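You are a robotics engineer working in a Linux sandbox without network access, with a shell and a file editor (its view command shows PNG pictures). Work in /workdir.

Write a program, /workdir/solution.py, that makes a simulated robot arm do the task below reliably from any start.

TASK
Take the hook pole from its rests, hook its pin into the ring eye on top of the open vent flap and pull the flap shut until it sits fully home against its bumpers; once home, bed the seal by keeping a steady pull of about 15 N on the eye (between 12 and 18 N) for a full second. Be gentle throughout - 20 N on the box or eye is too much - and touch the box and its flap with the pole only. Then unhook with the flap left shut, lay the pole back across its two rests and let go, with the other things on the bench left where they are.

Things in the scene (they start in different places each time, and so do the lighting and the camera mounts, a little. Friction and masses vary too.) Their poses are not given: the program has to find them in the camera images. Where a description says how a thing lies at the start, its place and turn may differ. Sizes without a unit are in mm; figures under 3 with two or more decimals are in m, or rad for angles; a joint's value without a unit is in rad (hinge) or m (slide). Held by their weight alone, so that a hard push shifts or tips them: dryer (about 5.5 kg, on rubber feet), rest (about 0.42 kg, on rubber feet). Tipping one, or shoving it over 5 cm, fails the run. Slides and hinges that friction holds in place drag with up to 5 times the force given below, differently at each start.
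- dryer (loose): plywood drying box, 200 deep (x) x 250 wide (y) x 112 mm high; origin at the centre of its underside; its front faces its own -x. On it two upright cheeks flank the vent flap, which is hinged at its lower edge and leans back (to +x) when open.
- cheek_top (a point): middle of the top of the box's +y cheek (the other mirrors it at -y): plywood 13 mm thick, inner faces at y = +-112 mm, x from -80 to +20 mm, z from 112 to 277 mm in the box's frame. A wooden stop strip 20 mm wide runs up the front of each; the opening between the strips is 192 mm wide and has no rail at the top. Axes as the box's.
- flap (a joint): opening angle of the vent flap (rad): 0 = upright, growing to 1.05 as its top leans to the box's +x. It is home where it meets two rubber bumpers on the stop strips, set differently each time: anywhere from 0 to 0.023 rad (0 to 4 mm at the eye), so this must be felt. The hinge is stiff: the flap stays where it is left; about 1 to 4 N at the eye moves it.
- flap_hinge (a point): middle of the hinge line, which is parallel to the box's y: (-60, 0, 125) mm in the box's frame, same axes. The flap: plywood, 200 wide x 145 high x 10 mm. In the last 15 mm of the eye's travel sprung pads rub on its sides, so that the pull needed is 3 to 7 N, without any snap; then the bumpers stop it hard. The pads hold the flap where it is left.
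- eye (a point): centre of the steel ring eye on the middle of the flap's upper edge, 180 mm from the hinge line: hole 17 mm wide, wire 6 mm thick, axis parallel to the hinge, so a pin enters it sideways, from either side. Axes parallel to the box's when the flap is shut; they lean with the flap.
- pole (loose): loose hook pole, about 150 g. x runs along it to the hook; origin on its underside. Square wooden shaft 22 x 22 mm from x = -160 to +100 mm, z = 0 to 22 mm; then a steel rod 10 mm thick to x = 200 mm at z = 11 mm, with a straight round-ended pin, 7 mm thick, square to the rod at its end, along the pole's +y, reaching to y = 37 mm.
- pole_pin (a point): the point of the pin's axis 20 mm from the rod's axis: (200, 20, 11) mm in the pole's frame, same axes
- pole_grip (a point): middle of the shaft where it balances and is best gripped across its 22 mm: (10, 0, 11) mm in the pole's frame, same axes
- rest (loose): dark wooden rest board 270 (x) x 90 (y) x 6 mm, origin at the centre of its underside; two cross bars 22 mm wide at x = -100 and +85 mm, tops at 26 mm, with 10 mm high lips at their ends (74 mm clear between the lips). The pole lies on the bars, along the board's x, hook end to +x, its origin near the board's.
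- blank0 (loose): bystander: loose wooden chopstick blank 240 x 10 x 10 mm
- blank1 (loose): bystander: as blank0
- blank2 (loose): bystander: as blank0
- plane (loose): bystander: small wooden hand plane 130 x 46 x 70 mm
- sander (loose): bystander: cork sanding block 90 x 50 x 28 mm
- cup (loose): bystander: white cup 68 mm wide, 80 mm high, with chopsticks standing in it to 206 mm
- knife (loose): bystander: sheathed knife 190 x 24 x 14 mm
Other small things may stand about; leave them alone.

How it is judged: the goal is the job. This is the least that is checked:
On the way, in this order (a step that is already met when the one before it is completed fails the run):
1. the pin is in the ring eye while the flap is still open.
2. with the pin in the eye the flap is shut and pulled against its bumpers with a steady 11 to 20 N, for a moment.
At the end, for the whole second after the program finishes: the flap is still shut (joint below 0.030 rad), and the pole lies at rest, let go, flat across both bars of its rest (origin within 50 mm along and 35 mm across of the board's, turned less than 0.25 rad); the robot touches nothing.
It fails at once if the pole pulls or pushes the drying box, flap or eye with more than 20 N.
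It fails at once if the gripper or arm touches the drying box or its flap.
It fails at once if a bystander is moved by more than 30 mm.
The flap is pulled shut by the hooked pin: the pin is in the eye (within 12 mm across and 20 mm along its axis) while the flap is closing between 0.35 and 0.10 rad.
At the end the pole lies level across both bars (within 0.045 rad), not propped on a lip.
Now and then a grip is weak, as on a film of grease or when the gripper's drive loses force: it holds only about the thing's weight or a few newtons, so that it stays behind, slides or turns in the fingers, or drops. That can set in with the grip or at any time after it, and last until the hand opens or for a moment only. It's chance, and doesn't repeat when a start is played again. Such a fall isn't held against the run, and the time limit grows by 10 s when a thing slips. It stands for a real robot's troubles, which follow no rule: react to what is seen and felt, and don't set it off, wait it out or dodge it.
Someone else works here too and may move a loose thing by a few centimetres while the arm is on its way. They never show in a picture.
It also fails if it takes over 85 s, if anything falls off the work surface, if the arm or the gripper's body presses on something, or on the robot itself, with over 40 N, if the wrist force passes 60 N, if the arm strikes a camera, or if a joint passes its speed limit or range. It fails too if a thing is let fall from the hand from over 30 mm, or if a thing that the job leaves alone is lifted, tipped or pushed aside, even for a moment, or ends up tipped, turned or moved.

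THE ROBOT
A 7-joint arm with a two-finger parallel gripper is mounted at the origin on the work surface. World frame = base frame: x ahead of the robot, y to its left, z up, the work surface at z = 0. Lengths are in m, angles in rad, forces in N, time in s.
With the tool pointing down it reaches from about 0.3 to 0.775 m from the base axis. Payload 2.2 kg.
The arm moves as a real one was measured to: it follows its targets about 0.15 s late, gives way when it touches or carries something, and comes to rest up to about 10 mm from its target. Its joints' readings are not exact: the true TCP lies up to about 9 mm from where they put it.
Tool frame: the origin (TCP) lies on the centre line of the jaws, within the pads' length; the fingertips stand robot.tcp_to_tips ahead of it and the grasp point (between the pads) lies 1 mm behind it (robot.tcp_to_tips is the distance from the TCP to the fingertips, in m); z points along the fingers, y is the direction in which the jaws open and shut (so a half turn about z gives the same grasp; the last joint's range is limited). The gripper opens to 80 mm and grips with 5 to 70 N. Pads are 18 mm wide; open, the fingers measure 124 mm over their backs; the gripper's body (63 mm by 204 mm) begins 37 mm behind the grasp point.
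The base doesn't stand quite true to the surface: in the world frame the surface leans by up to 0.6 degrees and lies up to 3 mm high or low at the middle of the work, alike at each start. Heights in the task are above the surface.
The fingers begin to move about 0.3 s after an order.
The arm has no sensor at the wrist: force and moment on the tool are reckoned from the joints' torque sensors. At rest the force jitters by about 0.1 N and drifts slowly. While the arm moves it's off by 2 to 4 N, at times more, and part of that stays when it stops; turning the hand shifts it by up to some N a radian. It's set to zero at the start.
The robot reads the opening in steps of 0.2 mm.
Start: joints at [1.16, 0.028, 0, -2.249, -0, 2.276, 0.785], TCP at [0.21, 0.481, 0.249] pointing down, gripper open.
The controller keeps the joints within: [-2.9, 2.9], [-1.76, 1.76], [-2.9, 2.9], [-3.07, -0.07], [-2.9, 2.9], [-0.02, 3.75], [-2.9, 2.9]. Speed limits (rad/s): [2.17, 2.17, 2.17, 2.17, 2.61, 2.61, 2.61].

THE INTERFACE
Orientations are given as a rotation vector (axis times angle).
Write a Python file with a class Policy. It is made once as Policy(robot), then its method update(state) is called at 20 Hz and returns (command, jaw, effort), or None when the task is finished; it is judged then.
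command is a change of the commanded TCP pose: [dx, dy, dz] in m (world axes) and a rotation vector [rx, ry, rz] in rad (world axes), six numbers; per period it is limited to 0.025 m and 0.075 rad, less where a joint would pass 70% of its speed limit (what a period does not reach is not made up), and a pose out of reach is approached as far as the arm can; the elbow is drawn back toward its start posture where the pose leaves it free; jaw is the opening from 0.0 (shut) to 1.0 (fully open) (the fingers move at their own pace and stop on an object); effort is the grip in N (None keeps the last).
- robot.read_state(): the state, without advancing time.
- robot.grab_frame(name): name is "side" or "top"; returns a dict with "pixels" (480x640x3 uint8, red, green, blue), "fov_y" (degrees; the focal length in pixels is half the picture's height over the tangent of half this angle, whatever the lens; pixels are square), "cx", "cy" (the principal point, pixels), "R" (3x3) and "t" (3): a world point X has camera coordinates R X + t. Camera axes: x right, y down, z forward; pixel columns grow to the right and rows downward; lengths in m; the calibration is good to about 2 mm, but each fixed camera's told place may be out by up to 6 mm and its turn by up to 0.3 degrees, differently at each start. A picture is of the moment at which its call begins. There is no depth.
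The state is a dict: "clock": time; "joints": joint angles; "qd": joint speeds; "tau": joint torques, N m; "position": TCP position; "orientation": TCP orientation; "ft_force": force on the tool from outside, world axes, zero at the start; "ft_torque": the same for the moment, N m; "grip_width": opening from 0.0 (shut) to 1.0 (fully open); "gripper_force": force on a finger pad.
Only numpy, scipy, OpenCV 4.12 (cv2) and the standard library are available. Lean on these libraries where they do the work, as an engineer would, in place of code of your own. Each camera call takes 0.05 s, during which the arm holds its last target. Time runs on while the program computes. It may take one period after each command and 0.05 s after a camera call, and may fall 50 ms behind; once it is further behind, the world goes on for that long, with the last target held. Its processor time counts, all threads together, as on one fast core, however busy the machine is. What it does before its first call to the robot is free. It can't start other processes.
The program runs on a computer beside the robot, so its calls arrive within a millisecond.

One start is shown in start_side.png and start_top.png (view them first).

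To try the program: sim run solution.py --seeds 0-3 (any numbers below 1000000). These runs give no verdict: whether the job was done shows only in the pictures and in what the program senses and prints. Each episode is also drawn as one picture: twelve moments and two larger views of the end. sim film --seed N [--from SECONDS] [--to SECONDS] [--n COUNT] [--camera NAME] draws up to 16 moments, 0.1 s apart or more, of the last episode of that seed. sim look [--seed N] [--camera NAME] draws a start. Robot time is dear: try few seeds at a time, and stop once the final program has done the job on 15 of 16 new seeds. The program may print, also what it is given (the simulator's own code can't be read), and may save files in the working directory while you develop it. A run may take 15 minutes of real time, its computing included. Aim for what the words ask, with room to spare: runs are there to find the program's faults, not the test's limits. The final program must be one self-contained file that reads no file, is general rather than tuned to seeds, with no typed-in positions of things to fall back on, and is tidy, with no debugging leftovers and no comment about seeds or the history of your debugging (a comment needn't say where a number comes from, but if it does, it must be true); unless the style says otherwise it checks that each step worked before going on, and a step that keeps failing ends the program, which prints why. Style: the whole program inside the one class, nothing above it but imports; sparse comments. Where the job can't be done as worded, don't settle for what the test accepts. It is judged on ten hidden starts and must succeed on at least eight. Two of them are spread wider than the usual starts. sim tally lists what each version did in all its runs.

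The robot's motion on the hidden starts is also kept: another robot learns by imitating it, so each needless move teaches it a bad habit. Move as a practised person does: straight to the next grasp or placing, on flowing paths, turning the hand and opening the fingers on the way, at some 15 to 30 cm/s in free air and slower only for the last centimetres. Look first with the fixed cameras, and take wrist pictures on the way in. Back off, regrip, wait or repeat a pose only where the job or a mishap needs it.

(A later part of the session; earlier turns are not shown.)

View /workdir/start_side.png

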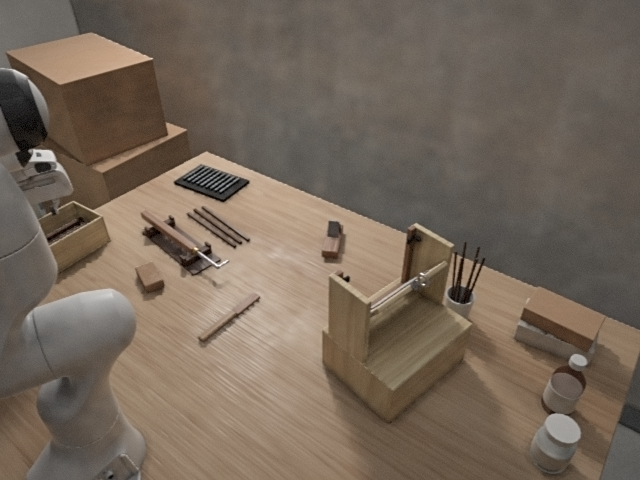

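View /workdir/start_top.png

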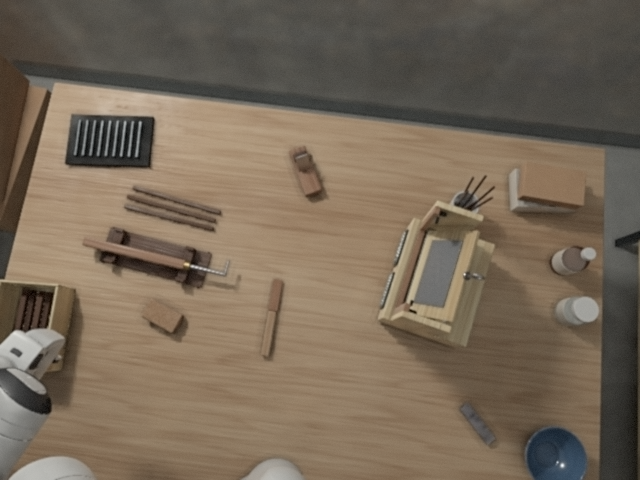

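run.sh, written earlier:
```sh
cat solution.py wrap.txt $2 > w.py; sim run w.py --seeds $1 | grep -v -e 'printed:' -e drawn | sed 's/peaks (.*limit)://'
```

```bash
cd /workdir && wc -l solution.py && sed -n 1,480p solution.py
```

```bash
cd /workdir && sed -n 480,1000p solution.py; cat wrap.txt inj1.txt run.sh ed.py; sim tally
```

```text
990 solution.py
import itertools
from collections import deque

import cv2
import numpy as np
from scipy.interpolate import BPoly
from scipy.spatial.transform import Rotation


class Policy:
    """Shuts the drying box's flap with the hook pole.

    Box, rest and pole are found by fitting their edges to both cameras' pictures. The held pole is measured
    in the same pictures as the box, so the cameras' and the arm's errors drop out of the hooking.
    A pose is [x, y, z, yaw, pitch, roll, flap angle, top camera's error (3), side camera's error (3)].
    The pole's frame has its origin at the point of balance; `hold` is its pose relative to an ideal grip.
    """

    CAMERAS = ("top", "side")
    UP = np.array([0.0, 0.0, 1.0])
    HINGE = np.array([-0.060, 0.0, 0.125])
    EYE_RADIUS = 0.180
    EYE_PLAY = 0.005
    PIN = np.array([0.190, 0.020, 0.0])
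    POLE_ON_REST = np.array([0.010, 0.0, 0.037])
    BESIDE_EYE = -0.032
    LEAN = 0.38  # the hand leans away from the hook, so that the top camera sees it
    JAW_OPEN = 0.75
    GRIP_FORCE = 70.0
    # A level pull of 14.4 N rocks the box, so the seal is bedded pulling downward: 15 N, 13.6 N of it level.
    SEAL_SLOPE = 0.44
    SEAL_FORCE = 13.6
    RETRY_AIMS = ((0, 0), (0, 0), (0.005, 0), (-0.005, 0), (0, 0.005), (0, -0.005))
    PERIOD = 0.05
    ARM_LAG = 0.15
    # Per joint: a, d, alpha (modified Denavit-Hartenberg), and a box round its link in mm.
    ARM = ((0, 0.333, 0, (-60, 60, -130, 60, -190, 60)),
           (0, 0, -np.pi / 2, (-60, 60, -195, 60, -60, 130)),
           (0, 0.316, np.pi / 2, (-60, 140, -60, 110, -125, 60)),
           (0.0825, 0, np.pi / 2, (-140, 60, -60, 125, -60, 110)),
           (-0.0825, 0.384, -np.pi / 2, (-55, 55, -55, 125, -265, 50)),
           (0, 0, np.pi / 2, (-50, 132, -52, 82, -46, 56)),
           (0.088, 0, np.pi / 2, (-45, 70, -45, 70, 50, 107)))
    HAND = ((-32, 32, -104, 104, -108, -35), (-13, 13, -38, -11, -40, 10), (-13, 13, 11, 38, -40, 10))

    class Mishap(Exception):
        """Something that another try may put right."""

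    class GiveUp(Exception):
        """Something that it cannot."""

    def __init__(self, robot):
        self.build_models()
        self.robot = robot
        self.state = robot.read_state()
        self.ideal_grip = self.frame(self.turn(0, -self.LEAN) @ np.diag([-1, 1, -1]), -0.001 * self.UP)
        self.goal = self.hand()
        self.target = self.hand()
        self.lookout = self.hand()
        self.trim = np.zeros(6)
        self.steered = np.zeros(3)
        self.trimming = True
        self.goals = deque([(self.state["clock"], self.goal)], maxlen=12)
        self.forces = deque([np.zeros(3)], maxlen=5)
        self.dt = self.PERIOD
        self.jaw = 1.0
        self.box = self.rest = self.pole = self.hold = None
        self.holding = self.hooked = self.sealed = self.needs_regrip = False
        self.misses = 0
        self.grip_places = deque([0.0, -0.06, -0.145, 0.04])
        self.script = self.job()

    def update(self, state):
        self.state, self.dt = state, self.PERIOD
        self.forces.append(np.array(state["ft_force"]))
        try:
            next(self.script)
        except StopIteration:
            return None
        except self.GiveUp as reason:
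            print("Stopping:", reason)
            return None
        return self.servo(), self.jaw, self.GRIP_FORCE

    # ---------------------------------------------------------------- the job

    def job(self):
        yield from self.survey()
        for _ in range(8):
            try:
                if self.holding and self.needs_regrip:
                    yield from self.check_grip()
                if not self.holding:
                    yield from self.pick_up()
                if self.needs_regrip and not self.sealed:
                    yield from self.lay_down()
                    yield from self.turn_over()
                    yield from self.pick_up()
                if not self.sealed:
                    yield from self.hook()
                    yield from self.pull_shut()
                    yield from self.bed_seal()
                yield from self.lay_down()
                yield from self.turn_over()
                yield from self.withdraw()
                print("Done: flap shut, seal bedded, pole back on its rest.")
                return
            except self.Mishap as reason:
                print(f"{self.state['clock']:.1f} s: {reason}")
        raise self.GiveUp("too many mishaps")

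    def survey(self):
        for _ in range(3):
            views = [self.grab(name) for name in self.CAMERAS]
            self.box, seen = self.find_box(views)
            if seen > 0.42:
                self.box_seen = seen
                seen, self.rest, self.pole = self.find_rest(views)
                if seen > 0.48:
                    return
            yield
        raise self.GiveUp("cannot find the box, the rest and the pole in the pictures")

    def pick_up(self):
        def route():
            end = self.grasp(along)
            clear = self.turn(*self.pole[3:5])[:, 2] * min(np.linalg.norm(end[:2, 3] - start[:2]), 0.12)
            return [end[:3, 3] + 1.3 * clear, end[:3, 3] + 0.6 * clear], end

        def watch():
            for progress in (0.25, 0.58):
                while self.progress < progress:
                    yield
                yield from self.track_lying_pole()
            while np.linalg.norm(self.offset(self.goal, self.grasp(along))[:3]) > 0.006:
                yield
            self.jaw = 0.0  # the fingers start late, so they are told just before the hand is there

        self.jaw, self.steered = self.JAW_OPEN, np.zeros(3)
        if self.pole is None:
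            yield from self.recover_pole()
        along = next((x for x in ([0.0] if self.lies_on_rest() else self.grip_places) if self.clears_box(self.grasp(x))), None)
        if along is None:
            raise self.GiveUp("the pole lies where the hand would touch the box")
        start, touched = self.goal[:3, 3], self.touchdown(6.0, lambda: self.grasp(along)[2, 3] + 0.04)
        arrived = yield from self.travel(route, chore=watch(), until=touched, landing=3.5 if self.lies_on_rest() else 1.2)
        if not arrived and self.hand()[2, 3] - self.grasp(along)[2, 3] > 0.009:
            self.jaw, self.pole = self.JAW_OPEN, None
            self.grip_places.rotate(-1)
            raise self.Mishap("the fingers landed on something")
        yield from self.close_fingers()
        if not 0.018 < self.opening() < 0.028:
            self.pole = None
            raise self.Mishap("the fingers missed the shaft")
        self.hold = self.squared(self.pose_of(np.linalg.inv(self.grip_frame(self.hand())) @ self.pose_frame(self.pole)))
        self.hold[1] = 0.0
        self.holding, self.force_zero = True, np.mean(self.forces, axis=0)
        self.needs_regrip = bool(along or self.face(self.hold) or abs(self.hold[4]) > 0.15)
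        self.hooked = np.linalg.norm(self.pin_from_eye()) < 0.025

    def check_grip(self):
        """After a slip, finds out how the pole lies in the hand, unless it has hardly left its place."""
        if not self.hardly_lifted():
            yield from self.slacken()
            views = yield from self.look()
            self.box[6] = self.fit_flap(views, self.box[6])
            self.hold = yield from self.measure_hold(views, 0.06)

    def hook(self):
        def at_depth(depth):
            x, z = self.RETRY_AIMS[self.misses % len(self.RETRY_AIMS)]
            rot = self.turn(0, self.pole_pitch())
            return self.hand_for(self.pose_frame(self.box) @ self.frame(rot, self.eye() + [x, depth, z] - rot @ self.PIN))

        def beside():
            return at_depth(self.BESIDE_EYE)

        def watch():
            for progress, span in ((0.3, 0.015), (0.65, 0.010)):
                while self.progress < progress:
                    yield
                yield from self.track_at_box(span)

        yield from self.unhook()
        start = self.steer_pin()
        if np.linalg.norm(start - self.apply(beside(), self.steered)) > 0.03:
            yield from self.travel(lambda: (self.arch(start, self.apply(beside(), self.steered)), beside()), chore=watch())
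        for _ in range(4):
            yield from self.travel(lambda: ([], beside()), chore=self.track_at_box(0.0075))
            miss = (self.apply(self.hand(), self.steered) - self.apply(beside(), self.steered)) @ self.turn(self.box[3])
            if np.hypot(miss[0], miss[2]) < 0.003:
                break
        self.force_zero, self.hooked, inside = np.mean(self.forces, axis=0), True, at_depth(0.0)
        if (yield from self.travel(lambda: ([], inside), 0.04, until=lambda: np.linalg.norm(self.load()) > 6.0)):
            yield from self.wait(0.5, lambda: self.pin_from_eye()[1] > -0.005)
        if self.pin_from_eye()[1] < -0.008:
            self.misses += 1
            raise self.Mishap("the pin did not enter the eye")

    def pull_shut(self):
        """Draws the eye along its arc, the pole turning with it, until the flap comes to a stop."""
        def watch():
            while True:
                yield from self.wait(0.6)
                expected = self.box[6]
                if expected > 0.12:
                    views = yield from self.look()
                    yield abs(self.fit_flap(views, expected) - expected) > 0.1

        chore, pitch, speed, deadline = watch(), self.pole_pitch(), 0.0, self.state["clock"] + 12.0
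        while self.box[6] > 0.1 or self.pull() < np.interp(self.box[6], (0.015, 0.04), (7.5, 11.5)):
            if self.state["clock"] > deadline:
                raise self.Mishap("the flap will not move")
            if next(chore):
                yield from self.lost_contact()
            if self.flap_by_pin() < -0.025:
                return
            self.box[6] = max(self.flap_by_pin(), 0.0)
            limit, gain, top_speed = (np.interp(self.box[6], (0.05, 0.25), ends) for ends in ((14.0, 16.0), (0.004, 0.008), (0.02, 0.065)))
            speed = min(gain * (limit - self.pull()), top_speed, speed + 0.12 * self.dt)
            tilt = np.clip(self.pole_pitch() - pitch, -0.4 * self.dt, 0)
            pitch += tilt
            self.draw(speed, self.box[6], tilt)
            yield from self.tick()

    def lost_contact(self):
        """Hand and flap have parted ways: either the pole has moved in the fingers or the pin is not in the eye."""
        yield from self.wait(0.3)
        views = yield from self.look()
        before = self.apply(self.pose_frame(self.hold), self.PIN)
        self.box[6] = self.fit_flap(views, self.box[6])
        self.hold = yield from self.measure_hold(views, 0.06)
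        if np.linalg.norm(self.apply(self.pose_frame(self.hold), self.PIN) - before) > 0.012:
            self.needs_regrip = True
            raise self.Mishap("the pole has slid in the fingers")
        self.misses += 1
        raise self.Mishap("the flap is not following the pin")

    def draw(self, speed, slope, tilt=0.0):
        """One step of pulling along a slope, giving way to force across the pole and keeping the pin's depth."""
        axes, pole = self.turn(*self.box[3:6]), self.held_pole(self.goal)
        across = axes @ self.load() @ pole[:3, 2]
        velocity = [-speed, -3.0 * self.beyond(self.pin_from_eye()[1], 0.002), 0.004 * self.beyond(across, 0.3)]
        spin, pin = Rotation.from_rotvec(tilt * axes[:, 1]).as_matrix(), self.apply(pole, self.PIN)
        self.goal = self.frame(spin, pin - spin @ pin + axes @ self.turn(0, slope) @ velocity * self.dt) @ self.goal
        self.trimming = False

    def slacken(self):
        """Eases the pull off and moves the pin towards the middle of the ring until it is free."""
        if not self.hooked or self.pull() < 3.0:
            return
        axes, taut = self.turn(*self.box[3:6]), self.pin_from_eye()
        way = self.turn(0, np.clip(np.arctan2(-self.load()[2], self.load()[0]), -0.4, 0.4) / 2 + np.clip(taut[2] / 0.010, -0.3, 0.3))
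        free = self.EYE_PLAY * 0.55 + 0.00012 * self.pull()
        self.trimming = False
        for _ in range(50):
            along, depth, across = (self.pin_from_eye() - taut) @ way
            if along > free and self.pull() < 8.0:
                break
            velocity = [0.011 + 0.003 * max(self.pull(), 0.0), -3.0 * depth, -4.0 * across]
            self.goal = self.moved(self.goal, np.r_[axes @ way @ velocity * self.dt, 0, 0, 0])
            yield from self.tick()

    def bed_seal(self):
        """The force reading has wandered with the arm's motion, so it is zeroed on a slack pin before the pull."""
        self.hold = yield from self.measure_hold((yield from self.look()), 0.0025)
        yield from self.slacken()
        yield from self.wait(0.35)
        self.force_zero = np.mean(self.forces, axis=0)
        wanted, seat, deadline, steady = self.SEAL_FORCE, None, self.state["clock"] + 9.0, deque()
        while not steady or self.state["clock"] - steady[0][0] < 1.3:
            now, angle, level = self.state["clock"], self.flap_by_pin(), self.load()[0]
            if angle < -0.08 or now > deadline:
                yield from self.lost_contact()
            if level < 11.5 or seat is None:
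                seat = angle
            elif angle < min(seat - 0.011, 0.01):  # moving on though home and pulled hard: the box is starting to rock
                wanted, seat = max(min(wanted, level) - 0.7, 12.0), angle
            if abs(level - wanted) > 0.6:
                steady.clear()
            steady.append((now, angle))
            while abs(steady[0][1] - angle) > 0.006:
                steady.popleft()
            self.draw(min(0.003 * (wanted - level), 0.025), -self.SEAL_SLOPE)
            yield from self.tick()
        self.box[6] = self.fit_flap((yield from self.look()), 0.0)
        if self.box[6] > 0.045:
            raise self.Mishap("the flap sticks short of home")
        self.sealed = True

    def unhook(self):
        if not self.hooked:
            return
        yield from self.slacken()
        yield from self.wait(0.15)
        self.rebase(self.hand())
        yield from self.shift(self.turn(self.box[3])[:, 1] * (self.BESIDE_EYE - 0.004 - self.pin_from_eye()[1]), 0.06)
        yield from self.wait(0.5, lambda: self.pin_from_eye()[1] < -0.026)
        if self.pin_from_eye()[1] > -0.024:
            raise self.Mishap("the pin is caught in the eye")
        self.hooked = False

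    def lay_down(self):
        def laid():
            pole = self.pole_on_rest()
            pole[5] = self.face(self.hold)
            return self.hand_for(self.pose_frame(pole))

        def route():
            end = self.moved(laid(), np.r_[0.008 * self.UP, 0, 0, 0])
            return self.arch(self.apply(end, self.steered), start)[::-1], end

        def watch():
            for progress in (0.3, 0.65):
                while self.progress < progress:
                    yield
                views = yield from self.look()
                self.rest = self.follow(self.fit_rest, views, self.rest)
                yield
                self.hold = yield from self.measure_hold(views, 0.015)

        self.needs_regrip = True
        if self.hardly_lifted():
            yield from self.travel(lambda: ([], self.hand_for(self.pose_frame(self.pole))))
        else:
            yield from self.unhook()
            start = self.steer_pin()
            if (yield from self.travel(route, chore=watch(), until=self.touchdown(6.0, lambda: laid()[2, 3] + 0.04))):
                yield from self.shift(-0.020 * self.UP, 0.025, until=self.touchdown(2.5, lambda: np.inf))
            if self.hand()[2, 3] - laid()[2, 3] > 0.018:
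                yield from self.shift(0.06 * self.UP)
                raise self.Mishap("the pole came down on something other than the bars")
            self.goal = self.moved(self.goal, np.r_[0, 0, self.hand()[2, 3] - self.goal[2, 3], 0, 0, 0])
            self.pole = self.pole_on_rest()
            self.pole[[0, 1, 5]] = *self.held_pole(self.hand())[:2, 3], self.face(self.hold)
        self.holding, self.trimming, self.jaw = False, False, self.JAW_OPEN
        yield from self.wait(1.2, lambda: self.opening() > 0.035)

    def turn_over(self):
        """Rights a pole that fell on its side or back."""
        if not self.face(self.pole):
            return
        self.steered = np.zeros(3)
        for _ in range(4):
            via, above = [self.goal[:3, 3] - 0.08 * self.goal[:3, 2]], self.moved(self.grasp(0.0), np.r_[0.09 * self.UP, 0, 0, 0])
            yield from self.travel(lambda: (via, above))
            views = self.beside_box((yield from self.look()))
            starts = [np.r_[self.pole_on_rest()[:5], face, self.pole[6:]] for face in np.arange(4) * np.pi / 2]
            self.pole = max((self.fit_lying_pole(views, start, 0.04, 0.21) for start in starts), key=lambda f: f[1])[0]
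            if not self.face(self.pole):
                return
            yield from self.roll_pole(0.48 if self.face(self.pole) > 4 else -0.48)
        raise self.GiveUp("the pole lies on its side or back and cannot be turned over")

    def roll_pole(self, swing):
        """Twists the pole by its round rod until it tips onto its next face."""
        def on_rod(roll, lift):
            return self.frame(self.turn(self.pole[3]), self.pole[:3]) @ self.frame(self.turn(0, 0, roll), (0.14, 0, lift)) @ self.ideal_grip

        before, after = on_rod(-swing, 0.0), on_rod(swing, 0.006)
        if not (self.clears_box(before) and self.clears_box(after)):
            raise self.GiveUp("there is no room to turn the pole over")
        via = [before[:3, 3] - back * before[:3, 2] for back in (0.11, 0.06)]
        if (yield from self.travel(lambda: (via, before), until=self.touchdown(5.0, lambda: before[2, 3] + 0.04), landing=2.0)):
            yield from self.close_fingers()
            if 0.006 < self.opening() < 0.013:
                yield from self.travel(lambda: ([], after))
            self.jaw = self.JAW_OPEN
            yield from self.wait(1.2, lambda: self.opening() > 0.04)

    def withdraw(self):
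        """Lifts the hand clear and checks the result."""
        yield from self.shift(0.08 * self.UP)
        views = yield from self.track_lying_pole()
        self.box[6] = self.fit_flap(views, self.box[6])
        self.sealed = self.box[6] < 0.045
        if not self.sealed:
            raise self.Mishap("the flap has come open again")
        if not self.lies_on_rest():
            raise self.Mishap("the pole does not lie properly on its rest")

    def recover_pole(self):
        """Looks for a pole that has been dropped or left behind, moving the arm out of the way if it has to."""
        yield from self.shift(-self.goal[:3, 2] * np.clip(0.11 - self.goal[2, 3], 0.02, 0.1))
        for out_of_the_way in (False, True):
            if out_of_the_way:
                via = [self.goal[:3, 3] + 0.12 * self.UP, self.lookout[:3, 3] + 0.05 * self.UP]
                yield from self.travel(lambda: (via, self.lookout))
            yield from self.wait(0.3)
            views = yield from self.look()
            self.box[6] = self.fit_flap(views, self.box[6])
            self.rest = self.follow(self.fit_rest, views, self.rest)
            pole, seen = self.find_pole(self.beside_box(views))
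            if seen > (0.48 if out_of_the_way else 0.6):
                self.pole = pole
                return
        raise self.GiveUp("cannot find the pole")

    # ---------------------------------------------------------------- geometry

    @staticmethod
    def turn(yaw, pitch=0.0, roll=0.0):
        return Rotation.from_euler("ZYX", [yaw, pitch, roll]).as_matrix()

    @staticmethod
    def frame(rot, origin):
        result = np.eye(4)
        result[:3, :3], result[:3, 3] = rot, origin
        return result

    @staticmethod
    def apply(frame, points):
        return points @ frame[:3, :3].T + frame[:3, 3]

    @staticmethod
    def beyond(value, band):
        return value - np.clip(value, -band, band)

    @staticmethod
    def offset(start, end):
        """Shift and rotation vector from one frame to another."""
        return np.r_[end[:3, 3] - start[:3, 3], Rotation.from_matrix(end[:3, :3] @ start[:3, :3].T).as_rotvec()]

    def moved(self, frame, offset):
        return self.frame(Rotation.from_rotvec(offset[3:]).as_matrix() @ frame[:3, :3], frame[:3, 3] + offset[:3])

    def pose_frame(self, pose):
        return self.frame(self.turn(*pose[3:6]), pose[:3])

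    @staticmethod
    def pose_of(frame):
        return np.r_[frame[:3, 3], Rotation.from_matrix(frame[:3, :3]).as_euler("ZYX"), np.zeros(7)]

    @staticmethod
    def face(pole):
        """The pole's roll to the nearest quarter turn."""
        return (np.round(pole[5] / (np.pi / 2)) % 4) * np.pi / 2

    def squared(self, hold):
        """The pads leave the pole no yaw or roll."""
        return np.r_[hold[:3], 0, hold[4], self.face(hold), np.zeros(7)]

    def hand(self, state=None):
        state = state or self.state
        return self.frame(Rotation.from_rotvec(state["orientation"]).as_matrix(), state["position"])

    def opening(self):
        return 0.080 * self.state["grip_width"]

    def grip_frame(self, hand):
        return hand @ np.linalg.inv(self.ideal_grip)

    def held_pole(self, hand):
        return self.grip_frame(hand) @ self.pose_frame(self.hold)

    def hand_for(self, pole):
        return pole @ np.linalg.inv(self.pose_frame(self.hold)) @ self.ideal_grip

    def eye(self):
        return self.HINGE + self.EYE_RADIUS * np.array([np.sin(self.box[6]), 0, np.cos(self.box[6])])

    def pole_on_rest(self, rest=None):
        rest = self.rest if rest is None else rest
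        return np.r_[self.apply(self.pose_frame(rest), self.POLE_ON_REST), rest[3:]]

    def lies_on_rest(self):
        place = self.pole_on_rest()
        shift = (self.pole[:3] - place[:3]) @ self.turn(place[3])
        return np.all(np.abs(shift) < (0.035, 0.022, 0.006)) and np.cos(self.pole[3] - place[3]) > 0.985 and abs(self.pole[4]) < 0.03

    def hardly_lifted(self):
        return self.lies_on_rest() and np.linalg.norm(self.held_pole(self.hand())[:3, 3] - self.pole[:3]) < 0.025

    def grasp(self, along):
        """The hand's frame for taking the pole from above, leaning less if the hook end points up."""
        upright = self.frame(self.turn(*self.pole[3:5]), self.pole[:3])
        less_lean = np.clip(-self.pole[4] - 0.07, 0.0, 0.68)
        hand = upright @ self.frame(self.turn(0, less_lean), (along, 0, 0)) @ self.ideal_grip
        hand[2, 3] = max(hand[2, 3], 0.015)
        return hand
```

```text
        return hand

    def inside_box(self, points, margin):
        for frame, (low, high) in self.solids(self.box_model, self.box):
            local = self.apply(np.linalg.inv(frame), points)
            if np.any(np.all((local > low - margin) & (local < high + margin), axis=1)):
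                return True
        return False

    def clears_box(self, hand):
        body, fingers = self.grid(0.032, 0.104, 0.06, 0.008) - 0.096 * self.UP, self.grid(0.008, 0.056, 0.024, 0.008) - 0.016 * self.UP
        return not self.inside_box(self.apply(hand, np.r_[body, fingers]), 0.018)

    def pole_pitch(self):
        """Keeps the pull near the eye's way and the hand above the cheeks, and ends on the sealing slope."""
        return np.interp(self.box[6], (0.06, 0.55, 0.8, 1.05), (-self.SEAL_SLOPE, 0.12, 0.34, 0.5))

    def pin_from_eye(self):
        return self.apply(np.linalg.inv(self.pose_frame(self.box)) @ self.held_pole(self.hand()), self.PIN) - self.eye()

    def flap_by_pin(self):
        x, _, z = self.pin_from_eye() + self.eye() - self.HINGE
        return np.arctan2(x, z) + self.EYE_PLAY / self.EYE_RADIUS

    def load(self):
        """Force on the pole in the box's axes."""
        return (self.forces[-1] - self.force_zero) @ self.turn(*self.box[3:6])

    def pull(self):
        return np.linalg.norm(self.load()[[0, 2]]) * np.sign(self.load()[0])

    def arch(self, low, high):
        """Control points for the pin's way from the bench to the eye: up, clear of the box's front, then in above the cheeks."""
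        ahead = self.turn(self.box[3])[:, 0]
        reach = min(np.linalg.norm(high[:2] - low[:2]) / 0.08, 1.0)
        level = max(high[2], low[2]) * (1 - reach) + 0.345 * reach
        above = np.r_[low[:2], level] - reach * ahead * np.clip(0.23 + (low - self.box[:3]) @ ahead, 0.0, 0.15)
        return [low + 0.6 * (above - low), above, np.r_[high[:2], level] - 0.06 * reach * ahead]

    # ---------------------------------------------------------------- motion

    def servo(self):
        """The step towards the goal, with the arm's standing error at the steered point trimmed out."""
        now = self.state["clock"]
        self.goals.append((now, self.goal))
        if self.trimming:
            times = [t for t, _ in self.goals]
            points = np.transpose([self.apply(goal, self.steered) for _, goal in self.goals])
            due, earlier = np.transpose([np.interp([now - self.ARM_LAG, now - self.ARM_LAG - 0.1], times, p) for p in points])
            speed = max(np.linalg.norm(due - earlier) / 0.1, np.linalg.norm(points[:, -1] - due) / self.ARM_LAG)
            gain = 2.5 * self.dt / (1 + (speed / 0.06) ** 2)
            askew = self.offset(self.hand(), self.goals[max(len(self.goals) - 4, 0)][1])[3:]
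            error = np.r_[due - self.apply(self.hand(), self.steered), self.beyond(askew, 0.03)]
            self.trim = np.clip(self.trim + gain * error, -np.repeat([0.025, 0.1], 3), np.repeat([0.025, 0.1], 3))
        step = self.offset(self.target, self.moved(self.goal, self.trim))
        step /= max(1.0, np.linalg.norm(step[:3]) / 0.024, np.linalg.norm(step[3:]) / 0.06)
        self.target = self.moved(self.target, step)
        return step

    def steer_pin(self):
        """Makes the pin the point that is steered, and returns where it is."""
        self.steered = self.apply(np.linalg.inv(self.ideal_grip) @ self.pose_frame(self.hold), self.PIN)
        return self.apply(self.goal, self.steered)

    def rebase(self, goal):
        """Takes a new goal without moving the arm's target."""
        self.goal, self.trim = goal, self.offset(goal, self.target)
        self.goals.clear()

    def tick(self):
        yield
        if np.linalg.norm(self.forces[-1]) > 30.0:
            raise self.GiveUp("the arm has run into something")
        if self.holding and self.opening() < 0.012:
            self.holding, self.hooked, self.pole = False, False, None
            raise self.Mishap("the pole has slipped out of the hand")
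        if self.holding and not self.needs_regrip and self.state["gripper_force"] < 0.3 * self.GRIP_FORCE:
            self.needs_regrip = True
            raise self.Mishap("the grip has gone weak")

    def wait(self, seconds, until=lambda: False):
        end = self.state["clock"] + seconds
        while self.state["clock"] < end and not until():
            yield from self.tick()

    def close_fingers(self):
        self.jaw = 0.0
        yield from self.wait(1.3, lambda: self.state["gripper_force"] > 0.8 * self.GRIP_FORCE)

    def travel(self, route, top_speed=0.24, chore=None, until=lambda: False, landing=3.5):
        """Takes the steered point along a Bezier curve; route() gives the inner control points and the hand's last frame.

        It is asked anew in each period, because the chore that runs meanwhile may change it.
        Returns False if until() cut the move short.
        """
        def at(share):
            turned = np.sin(np.pi / 2 * np.clip((share - 0.08) / 0.82, 0, 1)) ** 2
            rot = Rotation.from_rotvec(turned * spin).as_matrix() @ start[:3, :3]
            return self.frame(rot, [np.interp(share * run[-1], run, c) for c in curve.T] - rot @ self.steered)

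        start, speed, self.progress, self.trimming = self.goal, 0.0, 0.0, True
        while True:
            if chore is not None and next(chore, "finished") == "finished":
                chore = None
            via, end = route()
            points = np.array([self.apply(start, self.steered), *via, self.apply(end, self.steered)])
            curve = BPoly(points[:, None], [0, 1])(np.linspace(0, 1, 60))
            run = np.r_[0, np.cumsum(np.linalg.norm(np.diff(curve, axis=0), axis=1) + 1e-9)]
            spin = self.offset(start, end)[3:]
            length = max(run[-1], 0.4 * np.linalg.norm(spin))
            gap, left = self.offset(at(self.progress), self.goal), (1 - self.progress) * length
            astray = np.linalg.norm(gap[:3])
            speed = min(speed + 0.5 * self.dt, top_speed / (1 + (astray / 0.02) ** 2), np.sqrt(0.6 * left), landing * left + 0.012)
            self.progress = min(self.progress + speed * self.dt / length, 1.0)
            self.goal = self.moved(at(self.progress), gap * np.exp(-self.dt / 0.15))
            yield from self.tick()
            if until():
                return False
            if self.progress == 1 and chore is None and astray < 0.001:
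                return True

    def shift(self, vector, top_speed=0.15, until=lambda: False):
        end = self.moved(self.goal, np.r_[vector, 0, 0, 0])
        return (yield from self.travel(lambda: ([], end), top_speed, until=until))

    def touchdown(self, force, below):
        """A test for an upward push under the given height, measured against the reading just above it."""
        free = deque([f[2] for f in self.forces], maxlen=4)

        def touched():
            if self.state["position"][2] > below():
                free.append(self.forces[-1][2])
                return False
            return self.forces[-1][2] - np.mean(free) > force
        return touched

    # ---------------------------------------------------------------- keeping track of things

    def look(self):
        """Takes both pictures. Each holds the arm for a period, made up by longer steps just before and after."""
        views = []
        self.dt += self.PERIOD / 2
        yield
        for name, share in zip(self.CAMERAS, (1.0, 0.5)):
            views.append(self.grab(name))
            self.dt += share * self.PERIOD
            yield
        return views

    def track_lying_pole(self):
        views = yield from self.look()
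        self.rest = self.follow(self.fit_rest, views, self.rest)
        yield
        self.pole = self.follow(self.fit_lying_pole, views, self.pole)
        return views

    def follow(self, fitter, views, pose):
        """Where a thing on the bench is now; the wide search is made only if it seems to have been moved."""
        views = self.beside_box(views)
        found, seen = fitter(views, pose, 0.048, 0.0)
        if seen < 0.5 or np.linalg.norm(found[:2] - pose[:2]) > 0.004:
            found, seen = fitter(views, pose, 0.056, 0.36)
        return found if seen > 0.38 else pose

    def track_at_box(self, span):
        views = yield from self.look()
        sigma = np.r_[0.01, 0.01, 0, 0.05, 0, 0, 0.1, np.zeros(6)]
        box, seen = self.fit(views, self.box_model, self.box, sigma)
        if seen < 0.85 * self.box_seen:
            yield
            guess = self.scan(views, self.box_model, self.box, self.grid(0.06, 0.06, 0, 0.005), self.variants(3, 0.24, 0.04))[1]
            guess[6] = self.fit_flap(views, guess[6])
            other, other_seen = self.fit(views, self.box_model, guess, sigma, reaches=(5, 3, 2, 1.5))
            if other_seen > seen + 0.03:
                box, seen = other, other_seen
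        if seen > 0.35 and np.max(np.abs(box - self.box)[:7] * [1, 1, 1, 0.15, 0, 0, 0.18]) > 0.003:
            self.box = box
        yield
        self.hold = yield from self.measure_hold(views, span)

    def measure_hold(self, views, span):
        """Where the pole lies relative to the hand's reported pose; a poor fit starts a search for a slip."""
        views = [self.from_grip(view) for view in self.beside_box(views)]
        sigma = np.r_[0.005, 0.005, 0.005, 0.008, 0.02, 0.008, np.zeros(7)]
        prior = self.squared(self.hold)
        fits = []
        for pitched in self.variants(4, 0.03, 0.03):
            guess = self.scan(views, self.pole_model, prior + pitched, self.grid(span, 0.008, 0.008, 0.0025))[1]
            fits.append(self.fit(views, self.pole_model, guess, sigma, reaches=(2, 1.5, 1.5), prior=np.r_[guess[:3], prior[3:]]))
            yield
        hold, seen = max(fits, key=lambda f: f[1])
        if seen < 0.45:
            guess = self.scan(views, self.pole_model, prior, self.grid(0.08, 0.003, 0.012, 0.003), self.variants(4, 0.9, 0.03))[1]
            other, other_seen = self.fit(views, self.pole_model, guess, sigma, reaches=(3, 2, 1.5))
            if other_seen > seen + 0.08:
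                hold, seen = other, other_seen
        return hold if seen > 0.35 else self.hold

    def fit_flap(self, views, angle):
        pose = np.r_[self.box[:6], angle, self.box[7:]]
        pose = self.scan(views, self.flap_model, pose, np.zeros((1, 3)), [v for v in self.variants(6, 0.3, 0.02) if angle + v[6] > -0.03])[1]
        return max(self.fit(views, self.flap_model, pose, 0.05 * (np.arange(13) == 6), reaches=(2, 1.5))[0][6], 0.0)

    def beside_box(self, views):
        return [dict(view, solids=view["solids"] + self.solids(self.box_model, self.box)) for view in views]

    def from_grip(self, view):
        """The same picture as taken by a camera placed in the frame of the ideal grip."""
        grip = self.grip_frame(view["hand"])
        back = np.linalg.inv(grip)
        camera = view["camera"] @ self.frame(np.eye(3), self.box[view["error"]]) @ grip
        return dict(view, camera=camera, lens=np.linalg.inv(camera)[:3, 3], solids=[(back @ f, s) for f, s in view["solids"]])

    # ---------------------------------------------------------------- finding things

    def find_box(self, views):
        """Looks for the flap's grey panel from above, then fits the whole box to both pictures."""
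        top = views[0]
        warmth = 1 - top["rgb"][..., 2] / (top["rgb"][..., 0] + 1)
        guesses = []
        for share in (0.35, 0.55):
            grey = (warmth < share * np.median(warmth[warmth > 0.2])).astype(np.uint8)
            for contour in cv2.findContours(cv2.morphologyEx(grey, cv2.MORPH_OPEN, np.ones((5, 5))), cv2.RETR_LIST, cv2.CHAIN_APPROX_SIMPLE)[0]:
                flat = self.on_plane(top, contour[:, 0], 0.175)[:, :2].astype(np.float32)
                centre, size, angle = cv2.minAreaRect(flat)
                if (0.10 < max(size) < 0.20 and 0.02 < min(size) < 0.11 and cv2.contourArea(flat) > 0.65 * np.prod(size)
                        and all(np.linalg.norm(np.subtract(centre, c)) > 0.01 for c, _ in guesses)):
                    guesses.append((centre, np.radians(angle) + (np.pi / 2 if size[0] > size[1] else 0)))
        variants = [a + b for a in self.variants(3, 0.06, 0.06) for b in self.variants(6, 0.26, 0.13)]
        trials = [self.scan(views, self.box_model, np.r_[centre, 0, yaw + flip, 0, 0, 0.76, np.zeros(6)], self.grid(0.024, 0.02, 0, 0.004), variants)
                  for (centre, yaw), flip in itertools.product(guesses, (0, np.pi))]
        fits = [self.fit_box(views, pose) for _, pose in sorted(trials, key=lambda t: -t[0])[:2]]
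        return max(fits, key=lambda f: f[1], default=(None, 0.0))

    def fit_box(self, views, pose):
        """The box is the common reference, so each camera's own error is solved for along with it."""
        sigma = np.r_[0.03, 0.03, 0.002, 0.2, 0.005, 0.005, 0.3, [0.004] * 6]
        prior = pose.copy()
        pose, _ = self.fit(views, self.box_model, pose, sigma, reaches=(6, 4, 3))
        for view in views:
            pose[view["error"]] += self.scan([view], self.box_model, pose, self.grid(0.014, 0.014, 0, 0.002))[1][:3] - pose[:3]
        fits = [self.fit(views, self.box_model, pose + v, sigma, reaches=(3, 2, 1.5, 1.5), prior=prior) for v in self.variants(6, 0.06, 0.06)]
        return max(fits, key=lambda f: f[1])

    def find_rest(self, views):
        """Finds the dark board from above, then the pole on it, which tells which way round both are."""
        views = self.beside_box(views)
        shade = np.log(views[0]["rgb"][..., 0] + 40.0)
        patches = [(-135, 135, 18, 45, -1), (-135, 135, -45, -18, -1), (-100, 100, -9, 9, 0.8),
                   (-135, 135, 50, 70, 0.6), (-135, 135, -70, -50, 0.6)]
        best = (0.0, None, None)
        for guess, flip in itertools.product(self.match_from_above(views[0], shade, patches, 0.01, range(0, 180, 9), 3), (0, np.pi)):
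            guess[3] += flip
            rest, rest_seen = self.fit_rest(views, guess, 0.012, 0.08)
            pole, pole_seen = self.fit_lying_pole(views, self.pole_on_rest(rest), 0.028, 0.12)
            seen = np.mean([rest_seen, pole_seen])
            if seen > best[0]:
                best = (seen, rest, pole)
        return best

    def find_pole(self, views):
        """Looks on the rest, then hanging from the eye or leaning on the box, then anywhere for a reddish shaft with a grey rod."""
        def settled(guess, rolls):
            sigma = np.r_[0.02, 0.02, 0.02, 0.1, 0.1, 0.05, np.zeros(7)]
            starts = [self.scan(views, self.pole_model, guess + roll * (np.arange(13) == 5), self.grid(0.02, 0.004, 0.004, 0.002),
                                self.variants(3, 0.03, 0.03))[1] for roll in rolls]
            found = [self.fit(views, self.pole_model, start, sigma) for start in starts]
            return [f for f in found if not self.inside_box(self.place(self.pole_model["points"], f[0])[0], -0.005)]

        def hanging():
< truncated lines 271-339 >
..., 277)]
        flap = [(-5, 5, -100, 100, 5, 150), (-5.4, -5, -76, 76, 29, 122)]
        self.box_model = self.make_model(body, 0.007, hinged=flap)
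        points = self.box_model["points"]
        self.flap_model = dict(self.box_model, points=points[points[:, 7] > 0])
        bars = [(x - 11, x + 11, -45, 45, 6, 26) for x in (-100, 85)]
        self.rest_model = self.make_model([(-135, 135, -45, 45, 0, 6)] + bars, 0.006)
        rods = [((93, 0, 0), (102, 0, 0), 9, 0.003), ((108, 0, 0), (186, 0, 0), 5, 0.003), ((190, 8, 0), (190, 34, 0), 3.5, 0.0015)]
        self.pole_model = self.make_model([(-170, 90, -11, 11, -11, 11)], 0.004, rods=rods)

    @staticmethod
    def limits(block):
        return np.reshape(block, (3, 2)).T / 1000

    def make_model(self, blocks, step, hinged=(), rods=()):
        """Rows of (point, direction, radius, on the flap?) along the edges of blocks and rods given in mm."""
        solids = [(part, self.limits(block)) for part, group in enumerate((blocks, hinged)) for block in group]
        edges = [(np.divide(a, 1000), np.divide(b, 1000), side * r / 1000, 0, fine) for a, b, r, fine in rods for side in (-1, 1)]
        for part, limits in solids:
            for a, b in itertools.combinations(np.array(list(itertools.product(*limits.T))), 2):
                if np.count_nonzero(a != b) == 1 and np.linalg.norm(b - a) > 0.009:
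                    edges.append((a, b, 0.0, part, step))
        rows = []
        for a, b, radius, part, spacing in edges:
            length = np.linalg.norm(b - a)
            count = max(int(length / spacing), 1)
            rows += [[*(a + (b - a) * (k + 0.5) / count), *((b - a) / length), radius, part] for k in range(count)]
        return {"solids": solids, "points": np.array(rows)}

    def part_frames(self, pose):
        body = self.pose_frame(pose)
        return body, body @ self.frame(self.turn(0, pose[6]), self.HINGE)

    def place(self, points, pose):
        body, flap = self.part_frames(pose)
        hinged = points[:, 7:] > 0
        return (np.where(hinged, self.apply(flap, points[:, :3]), self.apply(body, points[:, :3])),
                np.where(hinged, points[:, 3:6] @ flap[:3, :3].T, points[:, 3:6] @ body[:3, :3].T))

    def solids(self, model, pose):
        frames = self.part_frames(pose)
        return [(frames[part], limits) for part, limits in model["solids"]]

    def robot_solids(self, state):
        solids, link = [(self.hand(state), self.limits(block)) for block in self.HAND], np.eye(4)
        for (a, d, alpha, block), angle in zip(self.ARM, state["joints"]):
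            link = link @ self.frame(self.turn(0, 0, alpha), (a, 0, 0)) @ self.frame(self.turn(angle), (0, 0, d))
            solids.append((link, self.limits(block)))
        return solids

    def grab(self, name):
        state = self.robot.read_state()
        shot = self.robot.grab_frame(name)
        camera = self.frame(shot["R"], shot["t"])
        rgb = cv2.GaussianBlur(shot["pixels"].astype(np.float32), (0, 0), 0.6)
        r, g, b = cv2.split(rgb)
        light = cv2.blur(g, (41, 41)) + 12.0
        first = 7 + 3 * self.CAMERAS.index(name)
        return {"camera": camera, "lens": np.linalg.inv(camera)[:3, 3], "centre": np.array([shot["cx"], shot["cy"]]),
                "f": len(rgb) / 2 / np.tan(np.radians(shot["fov_y"]) / 2), "error": slice(first, first + 3),
                "rgb": rgb, "image": cv2.merge([g / light, 2 * (r - g) / light, 2 * (g - b) / light]),
                "hand": self.hand(state), "solids": self.robot_solids(state)}

    def project(self, view, points):
        local = self.apply(view["camera"], points)
        return view["f"] * local[..., :2] / local[..., 2:] + view["centre"]

    @staticmethod
    def on_plane(view, pixels, height):
        rays = np.c_[(pixels - view["centre"]) / view["f"], np.ones(len(pixels))] @ view["camera"][:3, :3]
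        return view["lens"] + rays * (height - view["lens"][2]) / rays[:, 2:]

    @staticmethod
    def sample(image, pixels):
        values = cv2.remap(image, pixels.astype(np.float32), None, cv2.INTER_LINEAR, borderMode=cv2.BORDER_REPLICATE)
        return values.reshape(*pixels.shape[:2], -1)

    @staticmethod
    def hidden(view, points, solids):
        frames, limits = (np.array(column) for column in zip(*solids))
        inverse = frames[:, :3, :3].transpose(0, 2, 1)
        start, ray = inverse @ (points.T - frames[:, :3, 3:]), inverse @ (view["lens"] - points).T + 1e-12
        a, b = (limits[:, 0, :, None] + 2e-4 - start) / ray, (limits[:, 1, :, None] - 2e-4 - start) / ray
        return np.any(np.maximum(np.minimum(a, b).max(1), 0) < np.maximum(a, b).min(1), axis=0)

    def outline(self, view, model, pose, stride=1):
        """The model's edge points that this view can see, with their pixels and the edges' normals there."""
        points = model["points"][::stride]
        world, along = self.place(points, pose)
        keep = ~self.hidden(view, world, self.solids(model, pose) + view["solids"])
        world = world + pose[view["error"]]
        pixels = self.project(view, world)
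        tangents = self.project(view, world + 0.001 * along) - pixels
        lengths = np.linalg.norm(tangents, axis=1, keepdims=True) + 1e-9
        normals = tangents[:, ::-1] * [1, -1] / lengths
        pixels += normals * points[:, 6:7] * view["f"] / self.apply(view["camera"], world)[:, 2:]
        keep &= np.all((pixels > 4) & (pixels < np.array(view["rgb"].shape[1::-1]) - 5), axis=1) & (lengths[:, 0] > np.where(points[:, 6], 0.05, 0.12))
        return points[keep], world[keep], pixels[keep], normals[keep]

    @staticmethod
    def emphasis(points):
        """Weights of brightness and colour: on steel, highlights make stronger edges than the outline does."""
        return np.where(points[:, 6, None, None], np.float32([0.3, 1.3, 1.3]), np.float32(1))

    def nearest_edges(self, view, points, pixels, normals, reach):
        """Distance along each normal to the likeliest edge, and how much to trust it."""
        offsets = np.arange(-reach - 1, reach + 1.1, 0.5)
        grid, tangents = pixels[:, None] + normals[:, None] * offsets[:, None], normals[:, None, ::-1] * [1, -1]
        colour = sum(self.sample(view["image"], grid + k * tangents) for k in (-1.5, 0.0, 1.5)) * self.emphasis(points) / 3
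        edge, offsets = np.linalg.norm(colour[:, 2:] - colour[:, :-2], axis=2), offsets[2:-2]
        left, mid, right = edge[:, :-2], edge[:, 1:-1], edge[:, 2:]
        merit = (mid >= left) * (mid > right) * mid / (mid + 0.08) * np.exp(-0.5 * (offsets / reach) ** 2)
        pick = np.arange(len(pixels)), merit.argmax(1)
        left, mid, right = left[pick], mid[pick], right[pick]
        gaps = offsets[pick[1]] + np.clip(0.25 * (right - left) / (np.abs(2 * mid - left - right) + 1e-6), -0.5, 0.5)
        return gaps, (merit[pick] > 0) * mid ** 2 / (mid ** 2 + 0.05 ** 2)

    def fit(self, views, model, pose, sigma, reaches=(4, 3, 2, 1.5), prior=None):
        """Pulls the model's edges onto the pictures'. Returns the pose and the share of its edges that were seen."""
        pose = np.array(pose, float)
        prior = pose.copy() if prior is None else prior
        free = np.flatnonzero(sigma)
        for reach in reaches:
            rows, gaps, weights, seen = [], [], [], []
            for view in views:
                points, world, pixels, normals = self.outline(view, model, pose)
                if len(points) < 15:
                    continue
                gap, weight = self.nearest_edges(view, points, pixels, normals, reach)
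                before = self.project(view, world)
                nudged = pose + 1e-4 * np.eye(len(pose))[free]
                slopes = [np.sum((self.project(view, self.place(points, n)[0] + n[view["error"]]) - before) * normals, axis=1) for n in nudged]
                rows.append(np.transpose(slopes) * sigma[free] / 1e-4)
                gaps.append(gap)
                weights.append(weight)
                seen.append(np.mean(weight * np.exp(-0.5 * gap ** 2)))
            if not rows:
                return pose, 0.0
            rows, gaps, weights, step = np.vstack(rows), np.concatenate(gaps), np.concatenate(weights), np.zeros(len(free))
            for _ in range(5):
                w = 0.5 * weights / (1 + ((gaps - rows @ step) / (0.3 * reach)) ** 2)
                step = np.linalg.solve(rows.T * w @ rows + np.eye(len(free)), rows.T @ (w * gaps) + (prior - pose)[free] / sigma[free])
            pose[free] += step * sigma[free]
        return pose, np.mean(seen)

    @staticmethod
    def grid(x, y, z, step):
        return np.array(list(itertools.product(*(step * np.arange(-round(s / step), round(s / step) + 1) for s in (x, y, z)))))

    @staticmethod
    def variants(index, span, step):
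        return np.outer(np.arange(-span, span + 1e-6, step), np.arange(13) == index)

    def scan(self, views, model, pose, shifts, variants=(0.0,)):
        """Coarse search by the edges' contrast, over variants of a pose and shifts in its own axes."""
        best = (-np.inf, pose)
        for variant in variants:
            trial = pose + variant
            moves, score = shifts @ self.turn(*trial[3:5]).T, np.zeros(len(shifts))
            for view in views:
                points, world, pixels, normals = self.outline(view, model, trial, stride=3)
                if len(world) < 5:
                    continue
                middle = world.mean(0)
                grid = (pixels[:, None] + (self.project(view, middle + moves) - self.project(view, middle))).astype(np.float32)
                normals = normals[:, None].astype(np.float32)
                across = self.sample(view["image"], grid + normals) - self.sample(view["image"], grid - normals)
                contrast = np.sqrt((across * across) @ self.emphasis(points).transpose(0, 2, 1) ** 2)[..., 0]
                score += np.mean(contrast / (contrast + 0.15), axis=0)
            if score.max() > best[0]:
                trial[:3] += moves[score.argmax()]
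                best = (score.max(), trial)
        return best


_Base = Policy
class Policy(_Base):
    def __init__(s, robot):
        s.L=[]; s.F=[]; s.E=[]; s.tag=''
        class R:
            def read_state(_): return robot.read_state()
            def grab_frame(_,n):
                st=robot.read_state(); f=robot.grab_frame(n); s.F.append(dict(name=n,shot=f,state=st,tag=s.tag,box=None if s.box is None else s.box.copy(),hold=s.hold,pole=s.pole,rest=s.rest)); return f
        _Base.__init__(s,R())
    def fit(s,views,model,pose,*a,**k):
        r=_Base.fit(s,views,model,pose,*a,**k)
        s.E.append((s.state['clock'],s.tag,[n for n in('box','flap','rest','pole') if model is getattr(s,n+'_model')][0],r[0].copy(),r[1],len(s.F))); return r
    def update(s,st):
        import time,pickle,traceback
        t=time.process_time()
        try: r=_Base.update(s,st)
        except Exception: print(traceback.format_exc()); r=None
        g=s.script.gi_yieldfrom; s.tag=g.__name__ if g else ''
        s.L.append(dict(st,tag=s.tag,goal=s.goal,target=s.target,cpu=time.process_time()-t,box=None if s.box is None else s.box.copy(),hold=s.hold,pin=s.pin_from_eye() if s.holding else np.zeros(3),zero=getattr(s,'force_zero',np.zeros(3)),trim=s.trim,rest=s.rest,pole=s.pole))
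        r=s.inject(r)
        if r is None or (st['clock']>82 and not hasattr(s,'sv')):
            s.sv=1; n='%d'%(abs(s.F[0]['shot']['t'][0])*1e6); pickle.dump(dict(L=s.L,F=s.F,E=s.E),open('/workdir/data/r%s.pkl'%n,'wb')); print('log',n)
        return r
    def inject(s,r): return r
    def bed_seal(s):
        yield from _Base.bed_seal(s)
        F=np.mean(s.forces,axis=0); s.held=(F-s.force_zero)@s.turn(s.box[3])
        print('seal',np.round(s.held,1),'|%.1f| wrist %.1f'%(np.linalg.norm(s.held),np.linalg.norm(s.held-[0,0,1.47])),'pin',np.round(s.pin_from_eye()*1e3,1),'flap %.3f'%s.flap_by_pin())
    def slacken(s):
        a=s.pin_from_eye(); yield from _Base.slacken(s)
        if not s.sealed: print('taut',np.round(a*1e3,1),'->',np.round(s.pin_from_eye()*1e3,1))
    def pull_shut(s):
        t=s.state['clock']; Fs=[np.linalg.norm(l['ft_force']-l['zero']) for l in s.L if l['clock']>t-1]
        n=len(s.L); yield from _Base.pull_shut(s)
        print('insert F %.1f; pull peak %.1f; th %.2f yaw %.2f'%(max(Fs),max(np.linalg.norm(l['ft_force']-l['zero']) for l in s.L[n:]),s.L[n-1]['box'][6],s.box[3]-4.712))
    def unhook(s):
        h=s.hooked; yield from _Base.unhook(s)
        if h: print('after',np.round(s.load(),1))
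    def inject(s,r):
        if r is None: return r
        if not hasattr(s,'when'):
            k=int(abs(s.F[0]['shot']['t'][0])*1e6); s.when={53733:1.2,28913:2.2,8602:6.3,54464:4.0}.get(k,1.5); s.t0=None
        if s.holding and s.t0 is None: s.t0=s.state['clock']
        if s.t0 and 0<s.state['clock']-s.t0-s.when+.3<.25: return r[0],0.45,r[2]
        return r
    def tick(s):
        if s.holding and getattr(s,'t0',0) and 0<s.state['clock']-s.t0-s.when<1.0 and s.opening()>.012: s.needs_regrip=True
        yield from _Base.tick(s)
cat solution.py wrap.txt $2 > w.py; sim run w.py --seeds $1 | grep -v -e 'printed:' -e drawn | sed 's/peaks (.*limit)://'
import re
def load(): return open('/workdir/solution.py').read()
def save(s): open('/workdir/solution.py','w').write(s)
def rep(s,a,b):
    assert s.count(a)==1,(s.count(a),a); return s.replace(a,b)
def meth(s,name,new):
    m=re.search(r'^    def %s\(.*?(?=^    (def |@|# ---|class )|\Z)'%name,s,re.S|re.M); assert m,name
    return s[:m.start()]+(new.strip('\n')+'\n\n' if new.strip() else '')+s[m.end():]
version 1, cap.py: 12 runs, on seeds 0-11; peak wrist force 0 N, highest fall 0 mm, largest shift of a thing to be left alone 0 mm
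version 2, exp1.py: 2 runs, on seeds 0-1; peak wrist force 15 N, highest fall 0 mm, largest shift of a thing to be left alone 0 mm
version 3, w.py: 2 runs, on seeds 0-1; peak wrist force 50 N, highest fall 1 mm, largest shift of a thing to be left alone 0 mm
version 4, w.py: 6 runs, on seeds 0-5; peak wrist force 15 N, highest fall 0 mm, largest shift of a thing to be left alone 0 mm
version 5, w.py: 4 runs, on seeds 2-5; peak wrist force 15 N, highest fall 0 mm, largest shift of a thing to be left alone 0 mm
version 6, w.py: 8 runs, on seeds 6-13; peak wrist force 14 N, highest fall 0 mm, largest shift of a thing to be left alone 0 mm
version 7, w.py: 4 runs, on seeds 0-3; peak wrist force 60 N, highest fall 180 mm, largest shift of a thing to be left alone 5 mm
version 8, w.py: 4 runs, on seeds 0-3; peak wrist force 11 N, highest fall 163 mm, largest shift of a thing to be left alone 8 mm
version 9, w.py: 4 runs, on seeds 0-3; peak wrist force 30 N, highest fall 166 mm, largest shift of a thing to be left alone 14 mm
version 10, w.py: 3 runs, on seeds 0-1,3; peak wrist force 24 N, highest fall 177 mm, largest shift of a thing to be left alone 12 mm
The program as it stands hasn't run.
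```

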